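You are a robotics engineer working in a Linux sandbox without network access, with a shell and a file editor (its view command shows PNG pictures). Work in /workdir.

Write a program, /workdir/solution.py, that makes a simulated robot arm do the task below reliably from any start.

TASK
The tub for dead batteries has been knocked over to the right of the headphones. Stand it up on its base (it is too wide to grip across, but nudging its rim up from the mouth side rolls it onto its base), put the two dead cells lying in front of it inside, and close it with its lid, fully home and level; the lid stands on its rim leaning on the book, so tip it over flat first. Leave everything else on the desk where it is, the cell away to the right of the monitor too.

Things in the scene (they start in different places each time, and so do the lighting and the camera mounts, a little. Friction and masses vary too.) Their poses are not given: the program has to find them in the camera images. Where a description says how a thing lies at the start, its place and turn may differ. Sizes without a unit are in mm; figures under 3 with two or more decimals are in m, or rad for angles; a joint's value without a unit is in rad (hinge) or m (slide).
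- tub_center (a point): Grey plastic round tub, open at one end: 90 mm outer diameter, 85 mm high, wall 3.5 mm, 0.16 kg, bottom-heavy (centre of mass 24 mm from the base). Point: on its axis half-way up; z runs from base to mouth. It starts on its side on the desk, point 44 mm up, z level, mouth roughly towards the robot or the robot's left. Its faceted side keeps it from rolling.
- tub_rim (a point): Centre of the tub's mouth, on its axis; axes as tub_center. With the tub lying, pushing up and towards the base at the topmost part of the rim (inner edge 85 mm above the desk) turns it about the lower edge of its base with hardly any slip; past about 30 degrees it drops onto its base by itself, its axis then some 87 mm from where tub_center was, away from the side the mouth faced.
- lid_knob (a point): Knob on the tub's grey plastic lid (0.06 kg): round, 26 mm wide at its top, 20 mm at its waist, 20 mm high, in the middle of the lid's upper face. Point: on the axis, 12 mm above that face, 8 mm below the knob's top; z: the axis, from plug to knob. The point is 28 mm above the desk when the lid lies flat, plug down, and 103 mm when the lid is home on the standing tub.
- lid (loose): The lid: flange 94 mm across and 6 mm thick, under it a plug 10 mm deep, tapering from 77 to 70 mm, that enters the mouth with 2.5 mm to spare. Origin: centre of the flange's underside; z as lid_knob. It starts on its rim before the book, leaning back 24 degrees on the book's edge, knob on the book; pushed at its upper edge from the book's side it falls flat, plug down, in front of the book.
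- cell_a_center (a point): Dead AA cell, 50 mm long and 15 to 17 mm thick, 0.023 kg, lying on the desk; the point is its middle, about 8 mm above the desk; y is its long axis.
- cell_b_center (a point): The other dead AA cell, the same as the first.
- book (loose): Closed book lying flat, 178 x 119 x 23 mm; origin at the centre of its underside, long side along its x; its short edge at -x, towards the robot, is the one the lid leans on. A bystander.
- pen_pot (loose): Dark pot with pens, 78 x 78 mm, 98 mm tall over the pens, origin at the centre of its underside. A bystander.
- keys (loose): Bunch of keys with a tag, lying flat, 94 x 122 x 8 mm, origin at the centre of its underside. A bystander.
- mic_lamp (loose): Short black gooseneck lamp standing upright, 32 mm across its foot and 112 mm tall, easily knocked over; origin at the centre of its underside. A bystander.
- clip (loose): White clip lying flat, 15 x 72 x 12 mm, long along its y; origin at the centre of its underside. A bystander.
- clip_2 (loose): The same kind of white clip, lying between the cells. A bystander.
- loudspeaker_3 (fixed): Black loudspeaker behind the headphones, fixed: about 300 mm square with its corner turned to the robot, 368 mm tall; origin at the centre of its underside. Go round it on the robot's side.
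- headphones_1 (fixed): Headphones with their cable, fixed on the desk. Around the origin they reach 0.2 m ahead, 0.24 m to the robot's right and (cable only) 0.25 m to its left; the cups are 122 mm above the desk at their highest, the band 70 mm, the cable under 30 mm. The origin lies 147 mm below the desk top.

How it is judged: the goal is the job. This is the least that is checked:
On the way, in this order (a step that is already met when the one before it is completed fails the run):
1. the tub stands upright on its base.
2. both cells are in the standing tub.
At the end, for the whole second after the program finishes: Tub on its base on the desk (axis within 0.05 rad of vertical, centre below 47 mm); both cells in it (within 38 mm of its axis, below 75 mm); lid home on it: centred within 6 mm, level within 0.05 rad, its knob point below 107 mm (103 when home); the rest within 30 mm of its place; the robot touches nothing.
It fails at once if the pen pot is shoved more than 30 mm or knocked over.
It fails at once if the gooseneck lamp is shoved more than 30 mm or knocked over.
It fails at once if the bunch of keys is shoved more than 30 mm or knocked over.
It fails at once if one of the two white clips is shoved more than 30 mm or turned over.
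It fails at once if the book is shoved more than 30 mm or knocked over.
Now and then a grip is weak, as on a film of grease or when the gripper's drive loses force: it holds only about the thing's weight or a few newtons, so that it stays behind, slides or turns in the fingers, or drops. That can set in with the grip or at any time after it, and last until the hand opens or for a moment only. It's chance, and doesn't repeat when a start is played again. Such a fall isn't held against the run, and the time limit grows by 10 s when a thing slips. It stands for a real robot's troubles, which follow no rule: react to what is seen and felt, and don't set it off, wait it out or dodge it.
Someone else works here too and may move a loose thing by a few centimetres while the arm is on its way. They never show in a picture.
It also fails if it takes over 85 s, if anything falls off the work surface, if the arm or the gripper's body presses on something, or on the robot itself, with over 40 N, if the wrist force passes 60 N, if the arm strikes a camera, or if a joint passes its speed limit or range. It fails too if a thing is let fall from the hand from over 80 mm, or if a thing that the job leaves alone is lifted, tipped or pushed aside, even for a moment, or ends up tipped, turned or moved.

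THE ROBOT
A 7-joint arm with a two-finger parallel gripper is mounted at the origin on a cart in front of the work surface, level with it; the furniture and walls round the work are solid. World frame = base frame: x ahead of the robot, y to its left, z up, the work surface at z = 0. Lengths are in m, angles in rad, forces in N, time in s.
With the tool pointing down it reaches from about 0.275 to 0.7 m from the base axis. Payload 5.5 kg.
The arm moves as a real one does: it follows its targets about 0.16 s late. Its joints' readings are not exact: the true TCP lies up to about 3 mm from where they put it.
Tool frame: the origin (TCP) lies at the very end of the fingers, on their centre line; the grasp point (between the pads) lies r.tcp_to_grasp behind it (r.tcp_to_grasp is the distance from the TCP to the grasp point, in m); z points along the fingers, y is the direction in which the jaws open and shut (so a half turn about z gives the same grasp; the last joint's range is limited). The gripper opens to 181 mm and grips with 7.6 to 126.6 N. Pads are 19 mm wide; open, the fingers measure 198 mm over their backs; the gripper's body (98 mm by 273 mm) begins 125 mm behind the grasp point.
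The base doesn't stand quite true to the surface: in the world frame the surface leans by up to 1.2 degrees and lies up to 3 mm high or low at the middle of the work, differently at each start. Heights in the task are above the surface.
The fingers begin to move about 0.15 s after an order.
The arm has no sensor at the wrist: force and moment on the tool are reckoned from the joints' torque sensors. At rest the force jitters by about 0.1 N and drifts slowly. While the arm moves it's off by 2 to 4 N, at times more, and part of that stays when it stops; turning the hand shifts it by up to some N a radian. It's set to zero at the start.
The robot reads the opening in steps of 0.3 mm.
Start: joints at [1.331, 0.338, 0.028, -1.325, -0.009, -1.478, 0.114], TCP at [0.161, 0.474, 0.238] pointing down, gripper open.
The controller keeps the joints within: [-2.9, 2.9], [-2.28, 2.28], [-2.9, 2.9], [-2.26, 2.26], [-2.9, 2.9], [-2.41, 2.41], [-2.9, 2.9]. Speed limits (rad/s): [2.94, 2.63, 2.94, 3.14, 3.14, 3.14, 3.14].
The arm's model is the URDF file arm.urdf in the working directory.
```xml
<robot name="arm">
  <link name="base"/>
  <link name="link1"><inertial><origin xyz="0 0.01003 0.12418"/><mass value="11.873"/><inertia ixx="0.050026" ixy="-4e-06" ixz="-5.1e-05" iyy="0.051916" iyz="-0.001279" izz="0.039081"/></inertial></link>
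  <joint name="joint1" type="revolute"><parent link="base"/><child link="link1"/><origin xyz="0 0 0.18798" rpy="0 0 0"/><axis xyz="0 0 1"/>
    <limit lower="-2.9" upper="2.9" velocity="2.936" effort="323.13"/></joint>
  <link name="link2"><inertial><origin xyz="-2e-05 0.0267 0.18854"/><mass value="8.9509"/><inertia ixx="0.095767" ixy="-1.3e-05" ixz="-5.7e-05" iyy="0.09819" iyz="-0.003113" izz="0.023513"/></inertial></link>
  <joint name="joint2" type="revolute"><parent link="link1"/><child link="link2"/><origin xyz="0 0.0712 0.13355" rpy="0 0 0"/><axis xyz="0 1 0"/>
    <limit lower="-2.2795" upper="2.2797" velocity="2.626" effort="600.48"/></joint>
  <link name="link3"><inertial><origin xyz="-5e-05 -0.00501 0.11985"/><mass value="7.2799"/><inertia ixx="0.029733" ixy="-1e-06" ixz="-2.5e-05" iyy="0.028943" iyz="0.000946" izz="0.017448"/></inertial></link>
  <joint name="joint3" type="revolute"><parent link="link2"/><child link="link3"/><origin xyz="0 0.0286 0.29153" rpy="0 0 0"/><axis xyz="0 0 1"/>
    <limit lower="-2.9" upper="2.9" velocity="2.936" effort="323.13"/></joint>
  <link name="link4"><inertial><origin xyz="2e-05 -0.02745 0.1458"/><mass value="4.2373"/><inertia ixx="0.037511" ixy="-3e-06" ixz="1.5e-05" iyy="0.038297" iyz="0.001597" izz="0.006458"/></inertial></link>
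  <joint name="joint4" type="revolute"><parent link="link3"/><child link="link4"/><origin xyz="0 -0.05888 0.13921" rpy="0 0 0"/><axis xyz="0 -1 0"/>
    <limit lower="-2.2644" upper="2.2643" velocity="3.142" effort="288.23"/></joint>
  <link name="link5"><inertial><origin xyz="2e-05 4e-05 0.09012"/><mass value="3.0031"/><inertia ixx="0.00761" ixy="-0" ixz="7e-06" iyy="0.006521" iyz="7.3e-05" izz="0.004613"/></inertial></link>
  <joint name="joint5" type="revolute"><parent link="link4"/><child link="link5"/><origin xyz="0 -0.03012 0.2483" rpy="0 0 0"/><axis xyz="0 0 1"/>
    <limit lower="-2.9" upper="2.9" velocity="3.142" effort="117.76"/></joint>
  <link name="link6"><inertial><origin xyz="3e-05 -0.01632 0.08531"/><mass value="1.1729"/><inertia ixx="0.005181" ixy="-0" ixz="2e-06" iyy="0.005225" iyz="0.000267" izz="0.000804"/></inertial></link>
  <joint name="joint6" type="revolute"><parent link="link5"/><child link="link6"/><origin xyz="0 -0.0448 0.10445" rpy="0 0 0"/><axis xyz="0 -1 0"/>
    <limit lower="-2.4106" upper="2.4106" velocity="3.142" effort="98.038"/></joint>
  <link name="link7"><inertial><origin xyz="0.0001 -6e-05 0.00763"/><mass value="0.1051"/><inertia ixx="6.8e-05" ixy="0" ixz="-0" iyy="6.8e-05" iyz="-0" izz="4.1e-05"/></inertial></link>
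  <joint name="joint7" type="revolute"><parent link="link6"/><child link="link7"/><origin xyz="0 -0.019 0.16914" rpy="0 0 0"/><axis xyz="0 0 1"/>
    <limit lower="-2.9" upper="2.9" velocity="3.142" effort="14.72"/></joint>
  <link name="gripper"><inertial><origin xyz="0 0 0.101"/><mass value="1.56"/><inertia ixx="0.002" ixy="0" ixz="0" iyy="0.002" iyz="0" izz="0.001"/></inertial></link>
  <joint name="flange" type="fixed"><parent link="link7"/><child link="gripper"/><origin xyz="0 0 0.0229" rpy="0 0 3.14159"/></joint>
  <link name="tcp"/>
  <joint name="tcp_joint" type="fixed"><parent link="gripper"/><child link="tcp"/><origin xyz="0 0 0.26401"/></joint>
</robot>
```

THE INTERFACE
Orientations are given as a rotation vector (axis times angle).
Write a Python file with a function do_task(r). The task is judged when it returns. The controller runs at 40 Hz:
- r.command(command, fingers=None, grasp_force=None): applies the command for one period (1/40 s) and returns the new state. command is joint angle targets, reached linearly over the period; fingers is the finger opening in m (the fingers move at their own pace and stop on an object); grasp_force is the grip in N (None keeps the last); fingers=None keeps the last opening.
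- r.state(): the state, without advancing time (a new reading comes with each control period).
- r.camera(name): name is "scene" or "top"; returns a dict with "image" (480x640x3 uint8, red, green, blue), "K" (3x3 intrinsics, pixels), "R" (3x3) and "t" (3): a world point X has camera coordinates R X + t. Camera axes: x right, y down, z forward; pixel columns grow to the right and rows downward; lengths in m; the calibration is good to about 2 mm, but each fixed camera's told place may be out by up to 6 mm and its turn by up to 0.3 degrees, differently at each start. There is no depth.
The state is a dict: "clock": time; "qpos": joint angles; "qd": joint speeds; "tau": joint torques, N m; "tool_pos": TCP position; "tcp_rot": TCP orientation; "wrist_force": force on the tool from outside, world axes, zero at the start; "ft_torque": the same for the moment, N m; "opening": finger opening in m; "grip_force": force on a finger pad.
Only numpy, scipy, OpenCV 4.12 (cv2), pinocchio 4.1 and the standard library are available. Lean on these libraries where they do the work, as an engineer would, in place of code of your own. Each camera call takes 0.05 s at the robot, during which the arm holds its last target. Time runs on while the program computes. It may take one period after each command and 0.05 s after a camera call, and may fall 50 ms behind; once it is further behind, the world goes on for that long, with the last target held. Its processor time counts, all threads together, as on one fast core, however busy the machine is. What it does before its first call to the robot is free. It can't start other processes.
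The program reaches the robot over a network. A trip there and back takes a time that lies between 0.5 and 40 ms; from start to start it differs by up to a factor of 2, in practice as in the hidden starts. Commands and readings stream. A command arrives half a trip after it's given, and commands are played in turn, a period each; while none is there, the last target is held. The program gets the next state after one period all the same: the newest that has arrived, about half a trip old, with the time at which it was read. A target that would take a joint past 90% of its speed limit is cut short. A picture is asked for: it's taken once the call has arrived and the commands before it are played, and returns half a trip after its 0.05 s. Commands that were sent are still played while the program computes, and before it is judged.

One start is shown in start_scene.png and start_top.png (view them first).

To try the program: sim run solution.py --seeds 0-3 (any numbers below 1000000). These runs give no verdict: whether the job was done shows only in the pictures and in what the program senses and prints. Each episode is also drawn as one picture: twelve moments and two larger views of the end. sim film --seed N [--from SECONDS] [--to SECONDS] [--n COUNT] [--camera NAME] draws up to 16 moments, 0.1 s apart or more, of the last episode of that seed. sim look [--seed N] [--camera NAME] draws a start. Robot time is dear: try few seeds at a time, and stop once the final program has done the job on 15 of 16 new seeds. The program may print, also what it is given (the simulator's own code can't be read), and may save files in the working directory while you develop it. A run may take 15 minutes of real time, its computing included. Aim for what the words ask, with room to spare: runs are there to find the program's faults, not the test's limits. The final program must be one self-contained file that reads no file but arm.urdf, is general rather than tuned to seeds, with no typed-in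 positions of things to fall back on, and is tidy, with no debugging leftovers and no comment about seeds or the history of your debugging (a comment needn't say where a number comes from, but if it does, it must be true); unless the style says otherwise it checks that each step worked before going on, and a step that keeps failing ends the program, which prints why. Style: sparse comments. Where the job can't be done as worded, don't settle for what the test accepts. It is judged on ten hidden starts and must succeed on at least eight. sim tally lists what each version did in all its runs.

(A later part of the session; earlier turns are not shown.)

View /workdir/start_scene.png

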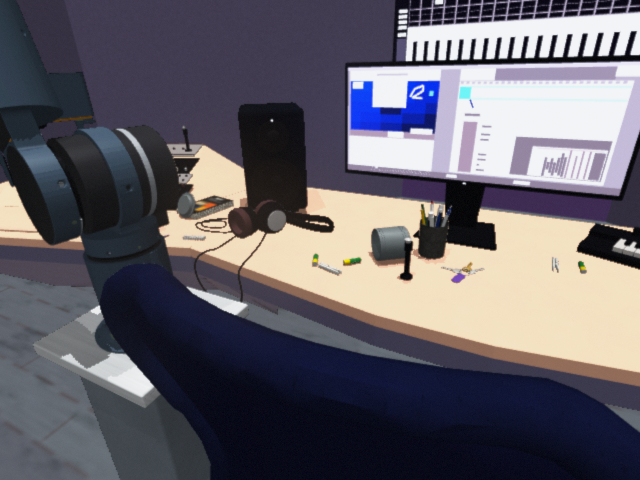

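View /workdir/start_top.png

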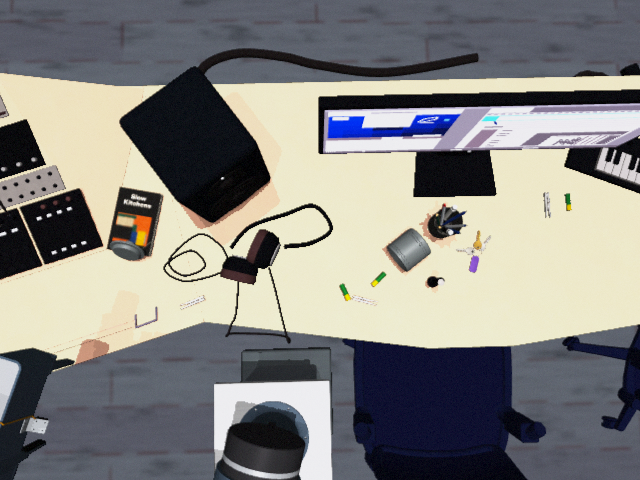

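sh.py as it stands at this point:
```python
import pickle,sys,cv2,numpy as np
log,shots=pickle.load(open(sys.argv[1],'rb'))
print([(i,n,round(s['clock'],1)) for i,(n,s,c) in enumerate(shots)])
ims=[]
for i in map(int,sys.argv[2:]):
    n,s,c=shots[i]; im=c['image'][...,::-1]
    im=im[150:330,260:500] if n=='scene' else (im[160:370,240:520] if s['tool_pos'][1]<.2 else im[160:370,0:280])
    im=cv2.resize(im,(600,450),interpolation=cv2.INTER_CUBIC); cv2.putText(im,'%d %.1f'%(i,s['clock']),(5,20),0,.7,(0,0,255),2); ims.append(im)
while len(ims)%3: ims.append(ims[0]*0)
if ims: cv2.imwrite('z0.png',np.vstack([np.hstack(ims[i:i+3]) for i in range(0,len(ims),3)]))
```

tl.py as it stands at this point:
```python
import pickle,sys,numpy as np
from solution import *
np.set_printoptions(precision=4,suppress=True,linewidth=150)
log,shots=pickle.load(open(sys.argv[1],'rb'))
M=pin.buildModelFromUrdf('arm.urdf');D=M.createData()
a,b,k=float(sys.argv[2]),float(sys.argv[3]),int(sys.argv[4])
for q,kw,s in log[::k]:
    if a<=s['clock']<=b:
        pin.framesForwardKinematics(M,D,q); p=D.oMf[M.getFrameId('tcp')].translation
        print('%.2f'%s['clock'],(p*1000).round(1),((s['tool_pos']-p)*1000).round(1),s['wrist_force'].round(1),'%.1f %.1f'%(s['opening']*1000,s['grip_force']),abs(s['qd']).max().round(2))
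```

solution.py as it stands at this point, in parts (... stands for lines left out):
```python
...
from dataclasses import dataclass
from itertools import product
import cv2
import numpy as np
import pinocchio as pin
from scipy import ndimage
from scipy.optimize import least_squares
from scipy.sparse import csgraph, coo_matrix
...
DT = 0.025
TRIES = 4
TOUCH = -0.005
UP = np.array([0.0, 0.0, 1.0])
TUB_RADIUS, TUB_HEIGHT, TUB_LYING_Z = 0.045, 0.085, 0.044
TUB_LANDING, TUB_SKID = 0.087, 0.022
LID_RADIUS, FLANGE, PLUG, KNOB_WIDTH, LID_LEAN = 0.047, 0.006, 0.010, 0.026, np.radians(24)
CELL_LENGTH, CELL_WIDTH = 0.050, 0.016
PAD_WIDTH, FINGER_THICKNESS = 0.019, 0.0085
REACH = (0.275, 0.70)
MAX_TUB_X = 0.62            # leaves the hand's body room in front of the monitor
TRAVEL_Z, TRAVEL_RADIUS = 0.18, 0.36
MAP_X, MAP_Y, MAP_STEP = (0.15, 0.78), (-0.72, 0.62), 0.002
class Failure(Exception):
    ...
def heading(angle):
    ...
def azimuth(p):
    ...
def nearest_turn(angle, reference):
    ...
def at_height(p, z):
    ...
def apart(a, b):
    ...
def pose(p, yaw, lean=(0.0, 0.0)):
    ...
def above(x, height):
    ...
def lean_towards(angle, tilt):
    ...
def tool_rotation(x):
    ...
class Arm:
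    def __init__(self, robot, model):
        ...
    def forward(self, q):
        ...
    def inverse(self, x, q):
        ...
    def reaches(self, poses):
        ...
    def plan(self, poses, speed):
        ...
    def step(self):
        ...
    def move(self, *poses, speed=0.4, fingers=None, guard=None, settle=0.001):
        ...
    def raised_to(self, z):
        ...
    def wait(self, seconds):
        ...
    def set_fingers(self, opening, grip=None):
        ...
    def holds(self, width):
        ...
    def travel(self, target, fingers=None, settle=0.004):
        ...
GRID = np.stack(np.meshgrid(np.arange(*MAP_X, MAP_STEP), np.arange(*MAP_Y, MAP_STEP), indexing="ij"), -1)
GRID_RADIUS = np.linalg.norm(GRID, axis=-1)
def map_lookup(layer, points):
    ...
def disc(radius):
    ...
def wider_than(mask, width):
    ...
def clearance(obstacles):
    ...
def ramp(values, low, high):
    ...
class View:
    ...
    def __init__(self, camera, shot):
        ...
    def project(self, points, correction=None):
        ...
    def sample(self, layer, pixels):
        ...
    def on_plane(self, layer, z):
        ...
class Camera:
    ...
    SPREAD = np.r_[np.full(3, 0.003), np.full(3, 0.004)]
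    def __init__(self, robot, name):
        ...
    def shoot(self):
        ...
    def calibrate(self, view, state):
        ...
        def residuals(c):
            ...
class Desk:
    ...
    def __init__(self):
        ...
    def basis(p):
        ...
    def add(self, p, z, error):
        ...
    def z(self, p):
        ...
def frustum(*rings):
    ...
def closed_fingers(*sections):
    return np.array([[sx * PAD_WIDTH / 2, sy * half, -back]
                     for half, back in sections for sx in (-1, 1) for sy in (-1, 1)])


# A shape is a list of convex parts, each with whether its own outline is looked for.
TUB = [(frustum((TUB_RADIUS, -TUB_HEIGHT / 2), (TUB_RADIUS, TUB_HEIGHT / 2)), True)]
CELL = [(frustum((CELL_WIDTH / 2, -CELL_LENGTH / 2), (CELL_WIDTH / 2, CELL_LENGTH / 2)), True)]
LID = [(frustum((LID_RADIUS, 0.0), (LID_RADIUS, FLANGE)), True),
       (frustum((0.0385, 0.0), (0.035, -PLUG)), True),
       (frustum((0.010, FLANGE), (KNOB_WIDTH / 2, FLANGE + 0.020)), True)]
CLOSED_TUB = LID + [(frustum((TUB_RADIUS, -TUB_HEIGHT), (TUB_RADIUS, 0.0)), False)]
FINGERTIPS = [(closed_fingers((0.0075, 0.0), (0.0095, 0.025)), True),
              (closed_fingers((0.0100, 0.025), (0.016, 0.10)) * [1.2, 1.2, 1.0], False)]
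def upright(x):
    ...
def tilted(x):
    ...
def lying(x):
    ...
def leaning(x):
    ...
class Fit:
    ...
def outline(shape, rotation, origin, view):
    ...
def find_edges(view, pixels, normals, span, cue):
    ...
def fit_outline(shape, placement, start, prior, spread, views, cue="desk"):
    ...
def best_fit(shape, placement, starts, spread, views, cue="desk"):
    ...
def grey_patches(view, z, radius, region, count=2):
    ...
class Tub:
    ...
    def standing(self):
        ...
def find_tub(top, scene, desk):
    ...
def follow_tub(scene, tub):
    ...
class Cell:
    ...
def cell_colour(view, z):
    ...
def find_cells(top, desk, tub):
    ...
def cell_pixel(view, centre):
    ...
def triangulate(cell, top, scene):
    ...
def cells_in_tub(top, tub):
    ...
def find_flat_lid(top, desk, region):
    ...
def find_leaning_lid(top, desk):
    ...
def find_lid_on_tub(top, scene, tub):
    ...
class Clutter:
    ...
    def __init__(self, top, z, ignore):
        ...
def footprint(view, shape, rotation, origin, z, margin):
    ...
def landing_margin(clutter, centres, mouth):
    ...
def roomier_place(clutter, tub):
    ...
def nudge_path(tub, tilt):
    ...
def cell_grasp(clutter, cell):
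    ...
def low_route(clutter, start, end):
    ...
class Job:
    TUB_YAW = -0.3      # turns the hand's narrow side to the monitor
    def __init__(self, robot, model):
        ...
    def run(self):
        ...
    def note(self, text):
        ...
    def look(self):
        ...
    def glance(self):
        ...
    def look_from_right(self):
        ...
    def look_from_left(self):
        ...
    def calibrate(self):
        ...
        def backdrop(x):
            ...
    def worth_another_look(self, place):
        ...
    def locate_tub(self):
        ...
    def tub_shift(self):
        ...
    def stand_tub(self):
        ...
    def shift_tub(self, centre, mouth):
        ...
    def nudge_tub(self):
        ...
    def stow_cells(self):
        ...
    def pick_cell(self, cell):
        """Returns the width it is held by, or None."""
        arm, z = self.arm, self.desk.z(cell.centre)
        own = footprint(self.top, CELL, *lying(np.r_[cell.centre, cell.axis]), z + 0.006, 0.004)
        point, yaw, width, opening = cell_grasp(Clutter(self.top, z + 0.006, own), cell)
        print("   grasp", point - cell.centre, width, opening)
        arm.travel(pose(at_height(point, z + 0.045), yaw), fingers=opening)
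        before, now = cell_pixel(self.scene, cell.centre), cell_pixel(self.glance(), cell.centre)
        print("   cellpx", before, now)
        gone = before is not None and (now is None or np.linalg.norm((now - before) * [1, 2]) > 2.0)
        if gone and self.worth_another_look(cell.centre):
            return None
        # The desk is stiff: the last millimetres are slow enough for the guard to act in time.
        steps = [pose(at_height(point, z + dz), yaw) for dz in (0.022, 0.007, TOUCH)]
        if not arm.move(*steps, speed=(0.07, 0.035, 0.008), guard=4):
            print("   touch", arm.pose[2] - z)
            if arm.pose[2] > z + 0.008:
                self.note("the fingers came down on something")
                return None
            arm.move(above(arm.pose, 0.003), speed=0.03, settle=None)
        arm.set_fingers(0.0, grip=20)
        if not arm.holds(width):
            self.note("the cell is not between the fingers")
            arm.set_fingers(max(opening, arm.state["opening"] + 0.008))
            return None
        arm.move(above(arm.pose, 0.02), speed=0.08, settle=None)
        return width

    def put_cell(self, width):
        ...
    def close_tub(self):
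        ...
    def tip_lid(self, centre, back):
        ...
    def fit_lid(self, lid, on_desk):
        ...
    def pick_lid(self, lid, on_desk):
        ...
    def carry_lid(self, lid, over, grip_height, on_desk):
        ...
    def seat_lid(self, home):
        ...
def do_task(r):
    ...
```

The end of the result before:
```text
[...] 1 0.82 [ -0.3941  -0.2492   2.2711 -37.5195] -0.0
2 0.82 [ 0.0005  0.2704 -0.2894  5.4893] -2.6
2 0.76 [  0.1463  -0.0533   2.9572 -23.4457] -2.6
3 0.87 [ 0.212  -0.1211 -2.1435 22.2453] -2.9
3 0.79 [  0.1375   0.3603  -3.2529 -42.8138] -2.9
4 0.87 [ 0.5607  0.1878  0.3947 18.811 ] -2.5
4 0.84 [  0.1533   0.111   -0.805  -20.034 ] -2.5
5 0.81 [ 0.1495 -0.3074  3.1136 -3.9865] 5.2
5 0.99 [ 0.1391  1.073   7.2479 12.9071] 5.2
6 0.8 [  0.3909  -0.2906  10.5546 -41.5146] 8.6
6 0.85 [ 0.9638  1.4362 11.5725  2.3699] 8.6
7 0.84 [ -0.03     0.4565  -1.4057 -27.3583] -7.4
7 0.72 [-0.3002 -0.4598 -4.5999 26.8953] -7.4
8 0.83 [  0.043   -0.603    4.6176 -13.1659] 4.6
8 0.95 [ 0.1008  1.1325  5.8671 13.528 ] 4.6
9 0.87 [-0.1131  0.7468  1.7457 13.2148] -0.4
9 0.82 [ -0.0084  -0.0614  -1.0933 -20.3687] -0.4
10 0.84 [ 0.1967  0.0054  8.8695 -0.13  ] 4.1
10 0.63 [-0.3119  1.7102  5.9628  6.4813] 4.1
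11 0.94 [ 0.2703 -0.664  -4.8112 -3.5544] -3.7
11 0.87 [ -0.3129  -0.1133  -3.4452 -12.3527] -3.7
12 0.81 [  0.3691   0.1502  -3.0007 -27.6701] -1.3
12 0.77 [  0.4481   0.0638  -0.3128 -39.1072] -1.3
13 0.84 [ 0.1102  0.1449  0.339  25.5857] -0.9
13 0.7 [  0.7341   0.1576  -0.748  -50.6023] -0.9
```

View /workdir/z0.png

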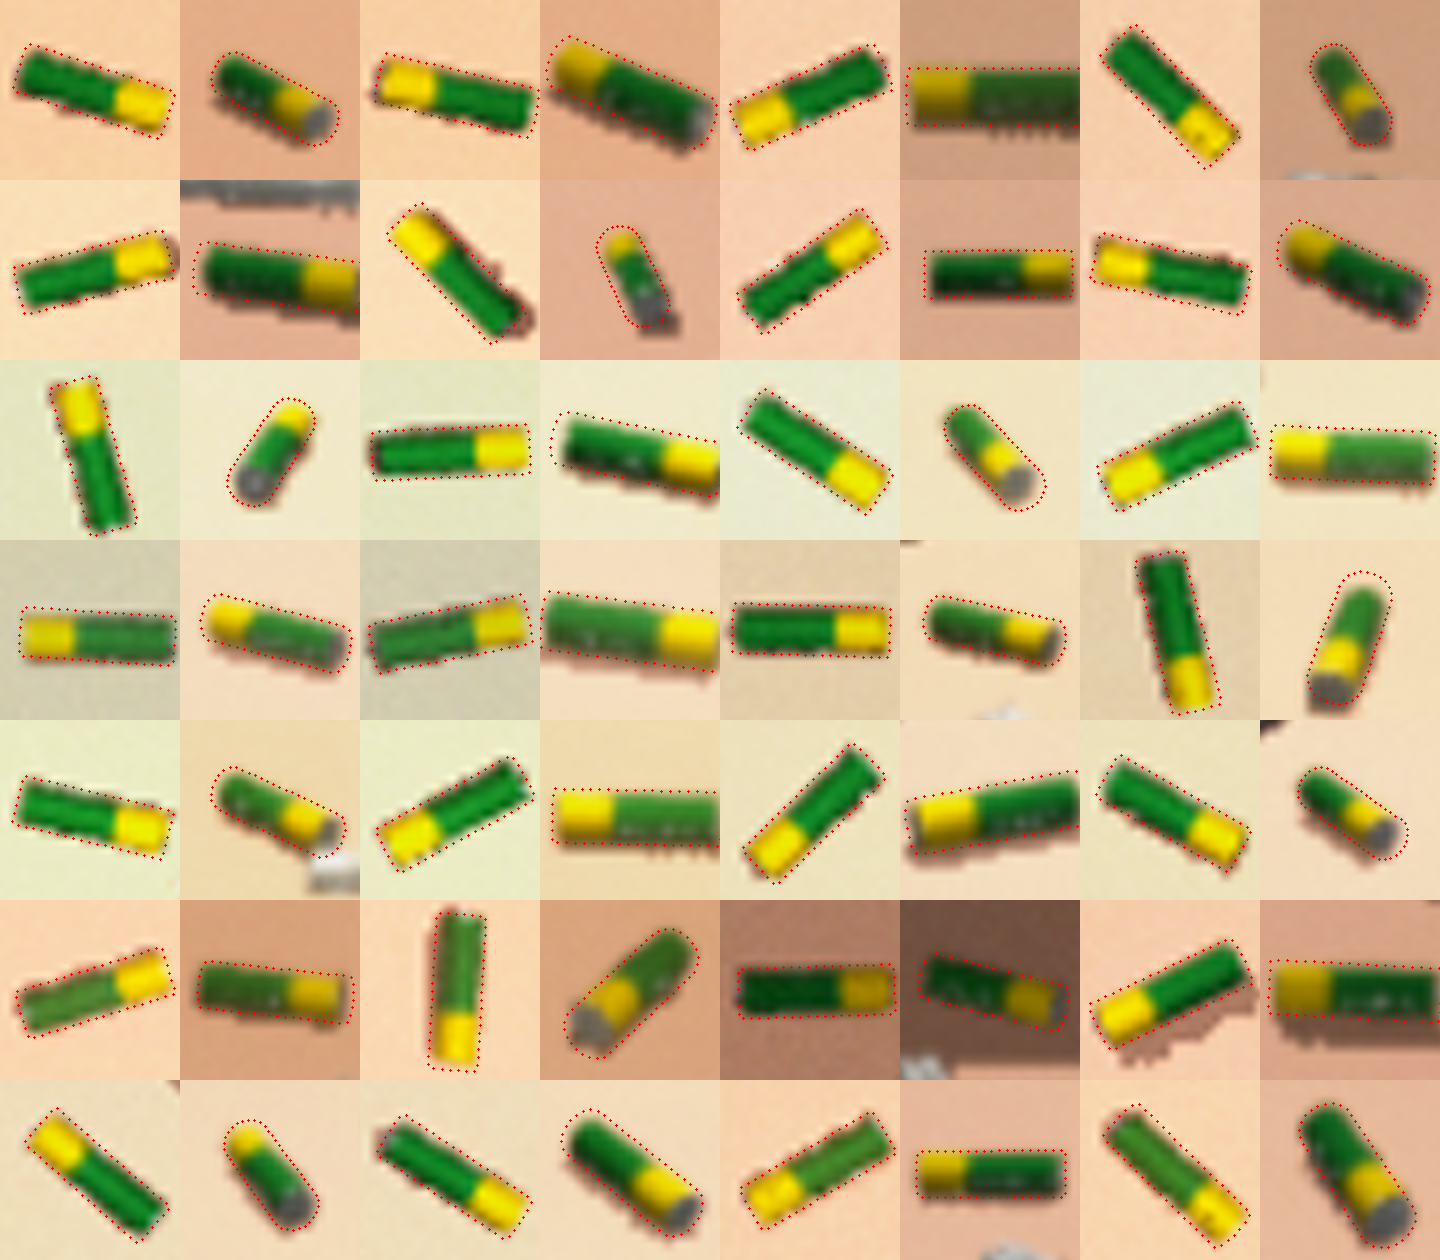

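```bash
cd /workdir; python3 - <<'E'
s=open('solution.py').read()
s=s.replace("CELL = [(frustum((CELL_WIDTH / 2, -CELL_LENGTH / 2), (CELL_WIDTH / 2, CELL_LENGTH / 2)), True)]","CELL = [(frustum((0.007, -0.0245), (0.007, 0.0245)), True)]").replace("z + 0.006, 0.004)","z + 0.006, 0.005)").replace("(0.07, 0.035, 0.008)","(0.07, 0.035, 0.006)")
open('solution.py','w').write(s)
E
cat solution.py wrap.txt > dev.py; sim run dev.py --seeds 0
```

```text
seed 0: ran (41.87 s, 0.51 s of it while the program computed)
  peaks (forces smoothed over 0.04 s; joint_speed as a share of its limit): {'wrist_N': 40.4, 'joint_speed': 0.61}
  printed:
       cal top True [-0.6  0.6  0.1  0.7  0.8 -0.2]
       cal scene True [ 0.1  1.9  0.2  3.4 -0.1 -0.6]
       desk [ 0.4928 -0.2849] -0.0 was 0.0
       shift [4.55329633e-05 1.81334909e-05 0.00000000e+00]
       desk [ 0.586  -0.3407] -2.0 was -0.0
      9.5 s  the tub stands
       inside 0.0
       cellfit Fit(x=array([ 0.29878022, -0.33413385,  0.00617264,  1.96435611]), support=np.float64(0.91))
       desk [ 0.2988 -0.3341] -1.8 was -0.4
       cellfit Fit(x=array([ 0.46407599, -0.15037623,  0.00746851,  0.81192161]), support=np.float64(0.85))
       desk [ 0.4641 -0.1504] -0.5 was -0.8
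       grasp [0. 0. 0.] 0.016 0.04
       cellpx [342.33878737 281.04749413] [342.44846988 281.12255251]
       touch 0.0012720228835700058
       shift [0.00089668 0.0003118  0.        ]
       grasp [0. 0. 0.] 0.016 0.04
       cellpx [307.96987974 238.77507337] [307.818799   238.67492662]
       touch 0.0023703491286179703
       shift [0.00065956 0.00031144 0.        ]
       cal top True [ 0.6  1.2  8.6  0.5 -0.4  0.6]
       desk [ 0.585  -0.3405] -1.8 was -1.2
       inside 1.6349999999999998
     30.0 s  both cells are in the tub
     30.0 s  tipping the lid over
       desk [ 0.5851 -0.3404] -1.9 was -1.4
       desk [0.4091 0.4072] 7.3 was 1.8
     38.5 s  the knob is not between the fingers
       lid fit Fit(x=array([ 0.58429177, -0.33941621,  0.07112582,  0.03203358, -0.12751807]), support=np.float64(0.8714285714285714)) [ 0.58543363 -0.34013382  0.08309131]
    Stopped: the lid is not on the tub, against the book or plug down on the desk.
    d/r_22039727.pkl
seed 0 drawn, picture: /workdir/pics/film_19_0.png
1 run
```

```bash
cd /workdir; python3 sh.py d/r_22039727.pkl 11 12 13 15 16 6; python3 tl.py d/r_22039727.pkl 12.8 14.4 2;  python3 tl.py d/r_22039727.pkl 30 39 4
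```

View /workdir/z0.png

```text
[(0, 'top', 0.1), (1, 'scene', 0.1), (2, 'top', 3.2), (3, 'scene', 3.3), (4, 'scene', 5.5), (5, 'top', 9.5), (6, 'scene', 9.6), (7, 'scene', 10.9), (8, 'scene', 15.7), (9, 'scene', 20.1), (10, 'scene', 24.6), (11, 'top', 30.1), (12, 'scene', 30.1), (13, 'top', 35.0), (14, 'scene', 35.0), (15, 'top', 40.4), (16, 'scene', 40.4)]
12.82 [ 298.8 -334.1   -0.7] [0.3 0.1 0.9] [ 2.6 -6.5 -0.6] 40.1 0.0 0.02
12.88 [ 298.8 -334.1   -1. ] [0.3 0.2 0.9] [ 2.3 -6.6  1.6] 40.1 1.1 0.01
12.93 [ 299.  -334.    -0.2] [-0.  -0.  -0.1] [ 1.7 -4.  22.4] 40.1 11.5 0.0
12.97 [ 299.  -334.    -0.2] [-0.  -0.  -0.1] [ 1.8 -3.7 26.2] 40.1 13.3 0.0
13.03 [ 299.  -334.    -0.2] [-0.  -0.  -0.1] [ 1.8 -3.8 26.2] 40.1 13.3 0.0
13.07 [ 299.  -334.    -0.2] [-0.  -0.  -0.1] [ 1.8 -3.7 26.2] 40.1 13.3 0.0
13.12 [ 299.  -334.     0.1] [-0.  -0.  -0.4] [ 1.8 -3.7 26.3] 40.1 13.3 0.0
13.18 [ 299. -334.    1.] [-0.  -0.  -1.3] [ 1.7 -3.6 26.4] 40.1 13.3 0.02
13.22 [ 299.  -334.     2.1] [-0.  -0.  -2.4] [ 1.7 -3.8 26.4] 40.1 13.3 0.0
13.28 [ 299.  -334.     2.7] [-0. -0. -3.] [ 1.7 -3.8 26.3] 40.1 13.3 0.0
13.32 [ 299.  -334.     2.7] [-0.  -0.  -3.1] [ 1.6 -3.8 26.3] 40.1 13.3 0.0
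13.38 [ 299.  -334.     2.7] [-0.  -0.  -3.1] [ 1.7 -3.8 26.3] 40.1 13.3 0.0
13.43 [ 299.  -334.     2.7] [-0.  0. -3.] [ 3.8 -6.3 24.1] 40.1 12.2 0.0
13.47 [ 299.  -334.     2.7] [-0.  0. -3.] [ 3.8 -6.3 24.1] 40.1 12.2 0.0
13.53 [ 299.  -334.     2.7] [ 0.2  0.2 -3.1] [ 8.7 -5.2 28.2] 35.6 14.0 0.01
13.57 [ 299.  -334.     2.7] [ 0.2  0.2 -3.1] [ 7.5 -5.  28.7] 26.8 14.5 0.01
13.62 [ 299.  -334.     2.7] [ 0.2  0.2 -3.1] [ 7.1 -5.3 28.7] 16.7 17.2 0.01
13.68 [ 299.  -334.     2.7] [ 0.1  0.2 -3.1] [ 5.6 -9.  26.6] 16.1 40.3 0.0
13.72 [ 299.  -334.     2.8] [ 0.1  0.2 -3.1] [ 5.5 -9.1 26.6] 16.1 40.3 0.0
13.78 [ 299.  -334.     3.6] [ 0.1  0.2 -3.9] [ 5.6 -9.1 26.6] 16.1 40.3 0.0
13.82 [ 299. -334.    6.] [ 0.1  0.3 -6.4] [  6.9 -10.5  25. ] 16.1 39.6 0.01
13.88 [ 299.  -334.     9.8] [ -0.1   0.5 -10. ] [  6.3 -13.    5.1] 16.4 22.4 0.06
13.93 [ 299.  -334.    13.8] [ -2.1   2.2 -13.4] [ 0.6 -7.9 -1.5] 16.4 19.9 0.16
13.97 [ 299.  -334.    17.7] [ -4.2   4.1 -16. ] [-1.  -6.8 -1.4] 16.4 19.9 0.18
14.03 [ 299.  -334.    20.9] [ -5.2   5.  -16.3] [-0.2 -5.9 -3.4] 16.4 19.9 0.2
14.07 [ 299.  -334.    22.5] [ -4.5   4.4 -13.5] [-0.5 -6.3 -2.7] 16.4 19.9 0.19
14.12 [ 299.  -334.    22.8] [-2.8  2.8 -9. ] [ 0.1 -6.3 -1.4] 16.4 19.9 0.15
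14.18 [ 299.  -334.    22.9] [-1.   1.3 -5. ] [ 0.3 -7.3  0. ] 16.4 19.9 0.12
14.22 [ 299.  -334.    24.1] [ 0.1  0.4 -3.4] [-0.4 -7.  -0.2] 16.4 19.9 0.07
14.28 [ 299.  -334.    27.5] [ 0.3  0.2 -5.3] [-0.4 -7.4 -1.1] 16.4 19.9 0.07
14.32 [ 299.  -334.    34.4] [ -0.2   0.6 -11.2] [-0.3 -7.7 -2. ] 16.4 19.9 0.12
14.38 [ 299.  -334.    45.5] [ -1.    1.3 -20.4] [ 0.  -7.8 -2.7] 16.4 19.9 0.22
30.29 [321.2 458.7 130.7] [-0.2  0.3 -0.5] [ 2.6 -2.3  2.2] 0.6 0.0 0.0
30.39 [321.8 458.5 139. ] [-0.9  0.6 -8.8] [ 2.7 -2.3  2.1] 2.1 0.0 0.0
30.49 [330.1 455.1 157.5] [ -9.1   0.8 -26.3] [ 2.8 -2.  -0.2] 14.9 0.0 0.33
30.59 [355.6 444.7 174.3] [-32.    8.5 -32.4] [-0.6 -1.4 -0.1] 17.6 0.0 0.8
30.69 [396.6 428.  179.8] [-57.1  21.2 -20.9] [-1.8 -1.4  2.4] 17.9 0.0 1.36
30.79 [442.7 409.3 180. ] [-71.   28.3  -7.8] [-0.2 -2.   1.9] 17.9 0.0 1.71
30.89 [486.1 391.6 176.8] [-70.8  28.8   4.4] [ 0.  -4.5  4.1] 17.9 0.0 1.69
30.99 [516.5 379.2 160.5] [-54.9  23.3  21.9] [ 4.1 -5.2  3.3] 17.9 0.0 1.62
31.09 [528.9 374.2 133.3] [-28.   13.7  36.7] [ 4.4 -3.8  4.9] 17.9 0.0 1.06
31.19 [530.5 373.5 113.2] [-8.4  3.1 30.3] [ 7.3 -3.7 -0.2] 17.9 0.0 0.55
31.29 [530.6 373.5 107.8] [-3.7 -2.8 11.9] [ 4.5 -6.2 -3.5] 17.9 0.0 0.24
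31.39 [530.6 373.5 107.6] [-1.3  0.8  4.4] [ 3.5 -4.1 -0.6] 17.9 0.0 0.11
31.49 [530.6 373.5 107.6] [-1.4  2.5  3. ] [ 3.  -4.9  0.2] 17.9 0.0 0.04
31.59 [530.6 373.5 107.6] [-1.3  3.   2.5] [ 2.3 -4.6  0.5] 17.9 0.0 0.02
31.69 [530.6 373.5 106.7] [-0.7  2.5  3.2] [ 2.7 -4.3  0.3] 17.9 0.0 0.02
31.79 [530.5 373.5 100.6] [0.  2.  8.8] [ 2.4 -4.5  1.8] 17.9 0.0 0.06
31.89 [530.5 373.5  92.6] [ 0.5  1.9 13. ] [ 3.7 -5.   1.9] 17.9 0.0 0.14
31.99 [530.5 373.5  84.6] [-0.1  1.3 12.9] [ 3.8 -4.   0.9] 17.9 0.0 0.17
32.09 [530.5 373.5  76.6] [-0.9  1.  11.6] [ 3.2 -4.2  0.7] 17.9 0.0 0.18
32.19 [530.6 373.5  69.5] [-1.4  1.1 10.1] [ 2.6 -4.7  0.9] 17.9 0.0 0.18
32.29 [530.6 373.5  67.6] [-1.9  1.1  4.5] [ 2.  -3.5  0.7] 17.9 0.0 0.13
32.39 [530.3 373.6  67.6] [-1.3  0.3  0.4] [ 2.3 -2.9  0.9] 17.9 0.0 0.05
32.49 [526.3 374.6  67.6] [ 3.3 -0.7 -0.4] [ 2.1 -2.8  0.6] 17.9 0.0 0.03
32.59 [519.5 376.4  67.6] [ 8.7 -3.9 -2.4] [ 3.9 -5.1  0.5] 17.9 0.0 0.11
32.69 [512.8 378.1  67.6] [ 9.8 -6.  -4.5] [ 3.3 -5.   1. ] 17.9 0.0 0.16
32.79 [506.  379.9  68.2] [ 9.8 -4.9 -3.7] [ 1.9 -5.4  1.5] 17.9 0.0 0.16
32.89 [499.3 381.6  69.2] [ 9.8 -3.2 -2.2] [ 0.9 -4.3  1.5] 17.9 0.1 0.15
32.99 [492.7 383.4  70.4] [ 9.7 -2.3 -1.5] [ 1.8 -4.4  2.2] 17.9 0.1 0.14
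33.09 [486.  385.1  71.5] [ 9.6 -2.1 -1.5] [ 3.1 -3.7  1.5] 17.9 0.0 0.13
33.19 [479.3 386.8  72.6] [ 9.8 -2.5 -1.6] [ 3.9 -4.1  1.3] 17.9 0.0 0.13
33.29 [472.6 388.6  73.7] [ 9.9 -2.8 -1.7] [ 3.9 -3.8  0.1] 17.9 0.0 0.13
33.39 [465.9 390.3  74.8] [10.  -2.7 -1.6] [ 4.  -3.3  1.4] 17.9 0.0 0.12
33.49 [459.2 392.1  75.9] [10.  -2.7 -1.6] [ 3.2 -4.  -0.5] 17.9 0.0 0.12
33.59 [452.7 393.8  77. ] [ 9.9 -2.7 -1.5] [ 3.3 -4.2 -1.5] 17.9 0.0 0.12
33.69 [449.4 394.6  77.6] [ 6.6 -1.8 -1. ] [ 3.6 -4.1 -0.9] 17.9 0.0 0.1
33.79 [449.3 394.6  77.6] [ 2.1 -0.4  0.1] [ 3.  -3.6 -0.4] 17.9 0.0 0.05
33.89 [449.3 394.7  79.2] [ 0.6  0.1 -1.2] [ 2.9 -4.5  0.5] 17.9 0.0 0.02
33.99 [449.3 394.7  92.2] [  0.6   0.2 -13.8] [ 3.7 -4.3 -0.7] 13.4 0.0 0.02
34.09 [448.3 395.1 123.2] [ -1.5  -5.4 -39.9] [ 2.8 -4.2 -3.4] 1.8 0.0 0.42
34.19 [440.7 399.  157.7] [  6.2 -10.1 -53.1] [ 3.6 -5.4 -3. ] 0.6 0.0 0.59
34.29 [420.8 408.9 176.2] [ 23.6 -14.8 -40.7] [ 5.9 -4.5  0.9] 0.6 0.0 0.47
34.39 [391.7 423.5 179.9] [ 43.5 -19.4 -16.1] [ 7.1 -6.1  1.5] 0.6 0.0 0.79
34.49 [361.  438.8 178.8] [ 50.5 -23.5  -1.8] [ 5.  -4.2  3.5] 0.6 0.0 1.26
34.59 [336.5 451.1 168.9] [ 44.1 -22.6  11.9] [ 3.5 -3.   1.4] 0.6 0.0 1.5
34.69 [324.  457.3 149.8] [ 27.9 -13.7  26.7] [-0.  -2.4  6. ] 0.6 0.0 1.37
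34.79 [321.2 458.7 134.4] [10.7 -3.7 29.4] [ 1.1 -4.1  2.5] 0.6 0.0 0.96
34.89 [321.2 458.7 130.1] [ 1.7  0.3 17.4] [ 1.7 -2.6  0. ] 0.6 0.0 0.5
35.15 [321.2 458.7 130.2] [0.8 0.8 3.1] [ 3.1 -2.5  0.3] 0.6 0.0 0.03
35.25 [321.2 458.7 135.7] [ 0.7  0.8 -2.9] [ 2.7 -3.   0.6] 0.6 0.0 0.0
35.35 [323.1 457.6 152.5] [ -0.9   0.6 -19.5] [ 3.9 -1.3 -0.2] 14.0 0.0 0.27
35.45 [330.3 453.4 171. ] [ -8.9  -0.4 -31.8] [ 0.9 -3.3 -2.9] 34.7 0.0 0.69
35.55 [343.4 445.7 179.3] [-18.7   6.4 -24.2] [-0.5 -3.1  0.9] 49.6 0.0 1.27
35.65 [359.2 436.5 180. ] [-24.8  11.2 -10.8] [ 1.7 -2.2  0.1] 51.7 0.0 1.7
35.75 [375.2 427.1 180. ] [-26.   11.7  -3.1] [ 0.6 -3.7  0.9] 52.0 0.0 1.82
35.85 [390.6 418.  178.3] [-24.5  10.9   2.8] [-1.  -2.7  1.7] 52.0 0.0 1.7
35.95 [402.5 411.1 165.4] [-19.5   8.8  15.5] [ 3.1 -2.1  3.1] 52.0 0.0 1.37
36.05 [408.1 407.8 133.2] [-9.2  5.8 38.5] [ 4.8 -3.6  4.5] 52.0 0.0 0.89
36.15 [409.1 407.2  92.9] [-1.1  0.3 53.6] [ 5.  -4.9  0.8] 52.0 0.0 0.51
36.25 [409.1 407.1  66.5] [ 4.   0.7 47.1] [ 4.3 -2.3 -0.5] 52.0 0.0 0.66
36.35 [409.1 407.2  58.2] [ 2.  -1.1 24.6] [ 0.6 -3.7 -3.1] 52.0 0.0 0.48
36.45 [409.1 407.2  57.7] [ 0.1 -1.9  8.1] [ 1.1 -3.1 -2.6] 52.0 0.0 0.22
36.55 [409.1 407.2  57.6] [ 0.2 -0.1  3.3] [ 2.5 -2.7 -0.6] 52.0 0.0 0.08
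36.65 [409.1 407.2  55.2] [0.7 1.1 5. ] [ 1.1 -2.6 -0. ] 52.0 0.0 0.04
36.75 [409.1 407.2  49.4] [1.2 1.4 9.4] [ 1.1 -3.   0.1] 52.0 0.0 0.09
36.85 [409.1 407.2  43.6] [ 1.2  1.  10.6] [ 2.8 -2.4  2.1] 52.0 0.0 0.12
36.95 [409.1 407.2  39.5] [0.6 0.2 7.8] [ 3.5 -2.   0.4] 52.0 0.0 0.12
37.05 [409.1 407.2  36.5] [ 0.1 -0.5  5. ] [ 3.2 -3.4 -1.7] 52.0 0.0 0.09
37.15 [409.1 407.2  33.5] [ 0.1 -0.5  4.3] [ 3.  -3.4  0.7] 52.0 0.0 0.08
37.25 [409.1 407.2  30.5] [ 0.3 -0.2  4.5] [ 3.3 -4.8  1. ] 52.0 0.0 0.07
37.35 [409.1 407.2  27.8] [ 0.3 -0.1  4.4] [ 3.3 -5.2  0.7] 52.0 0.0 0.07
37.45 [409.1 407.2  26.2] [ 0.2 -0.2  3.2] [ 4.2 -5.1  1.1] 52.0 0.0 0.05
37.55 [409.1 407.2  24.8] [ 0.1 -0.3  2.3] [ 3.8 -4.9  0.8] 52.0 0.0 0.04
37.65 [409.1 407.2  23.4] [ 0.2 -0.2  2.1] [ 3.4 -5.3  0.9] 52.0 0.0 0.03
37.75 [409.1 407.2  22. ] [ 0.2 -0.2  2.2] [ 3.2 -5.6  1.5] 52.0 0.0 0.03
37.85 [409.4 407.1  23.3] [ 0.   0.  -0.1] [-3.  -7.2 32.7] 52.0 15.9 0.01
37.95 [409.4 407.1  23.3] [ 0.  -0.  -0.2] [-3.  -7.5 36.4] 52.0 17.6 0.0
38.05 [409.4 407.1  23.6] [ 0.  -0.  -0.5] [-3.1 -7.5 36.4] 52.0 17.6 0.0
38.15 [409.4 407.1  25.6] [ 0.  -0.  -2.5] [-3.1 -7.5 36.4] 52.0 17.6 0.0
38.25 [409.4 407.1  26.2] [ 0.  -0.  -3.2] [-3.  -7.6 36.3] 52.0 17.6 0.0
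38.35 [409.4 407.1  26.2] [-0.  -0.  -3.1] [ 0.5 -3.8 33.7] 52.0 16.2 0.0
38.45 [409.4 407.1  26.2] [ 0.   0.  -3.1] [ 3.8  1.7 28.6] 47.4 13.8 0.0
38.55 [409.4 407.1  26.2] [-0.  -0.  -3.2] [ 2.5 -1.  29.6] 41.3 18.7 0.0
38.65 [409.4 407.1  26.2] [-0.  -0.  -3.2] [ 2.5 -1.1 29.4] 41.3 18.7 0.0
38.75 [409.4 407.1  26.2] [-0.4 -1.  -3.1] [  5.8 -14.2  33.9] 45.9 16.8 0.05
38.85 [409.4 407.1  26.2] [-0.6 -1.9 -3.1] [  2.8 -15.8  37.9] 51.1 19.1 0.0
38.95 [409.4 407.1  26.5] [-0.5 -2.1 -3.4] [  2.7 -15.8  38.6] 51.7 19.5 0.0
```

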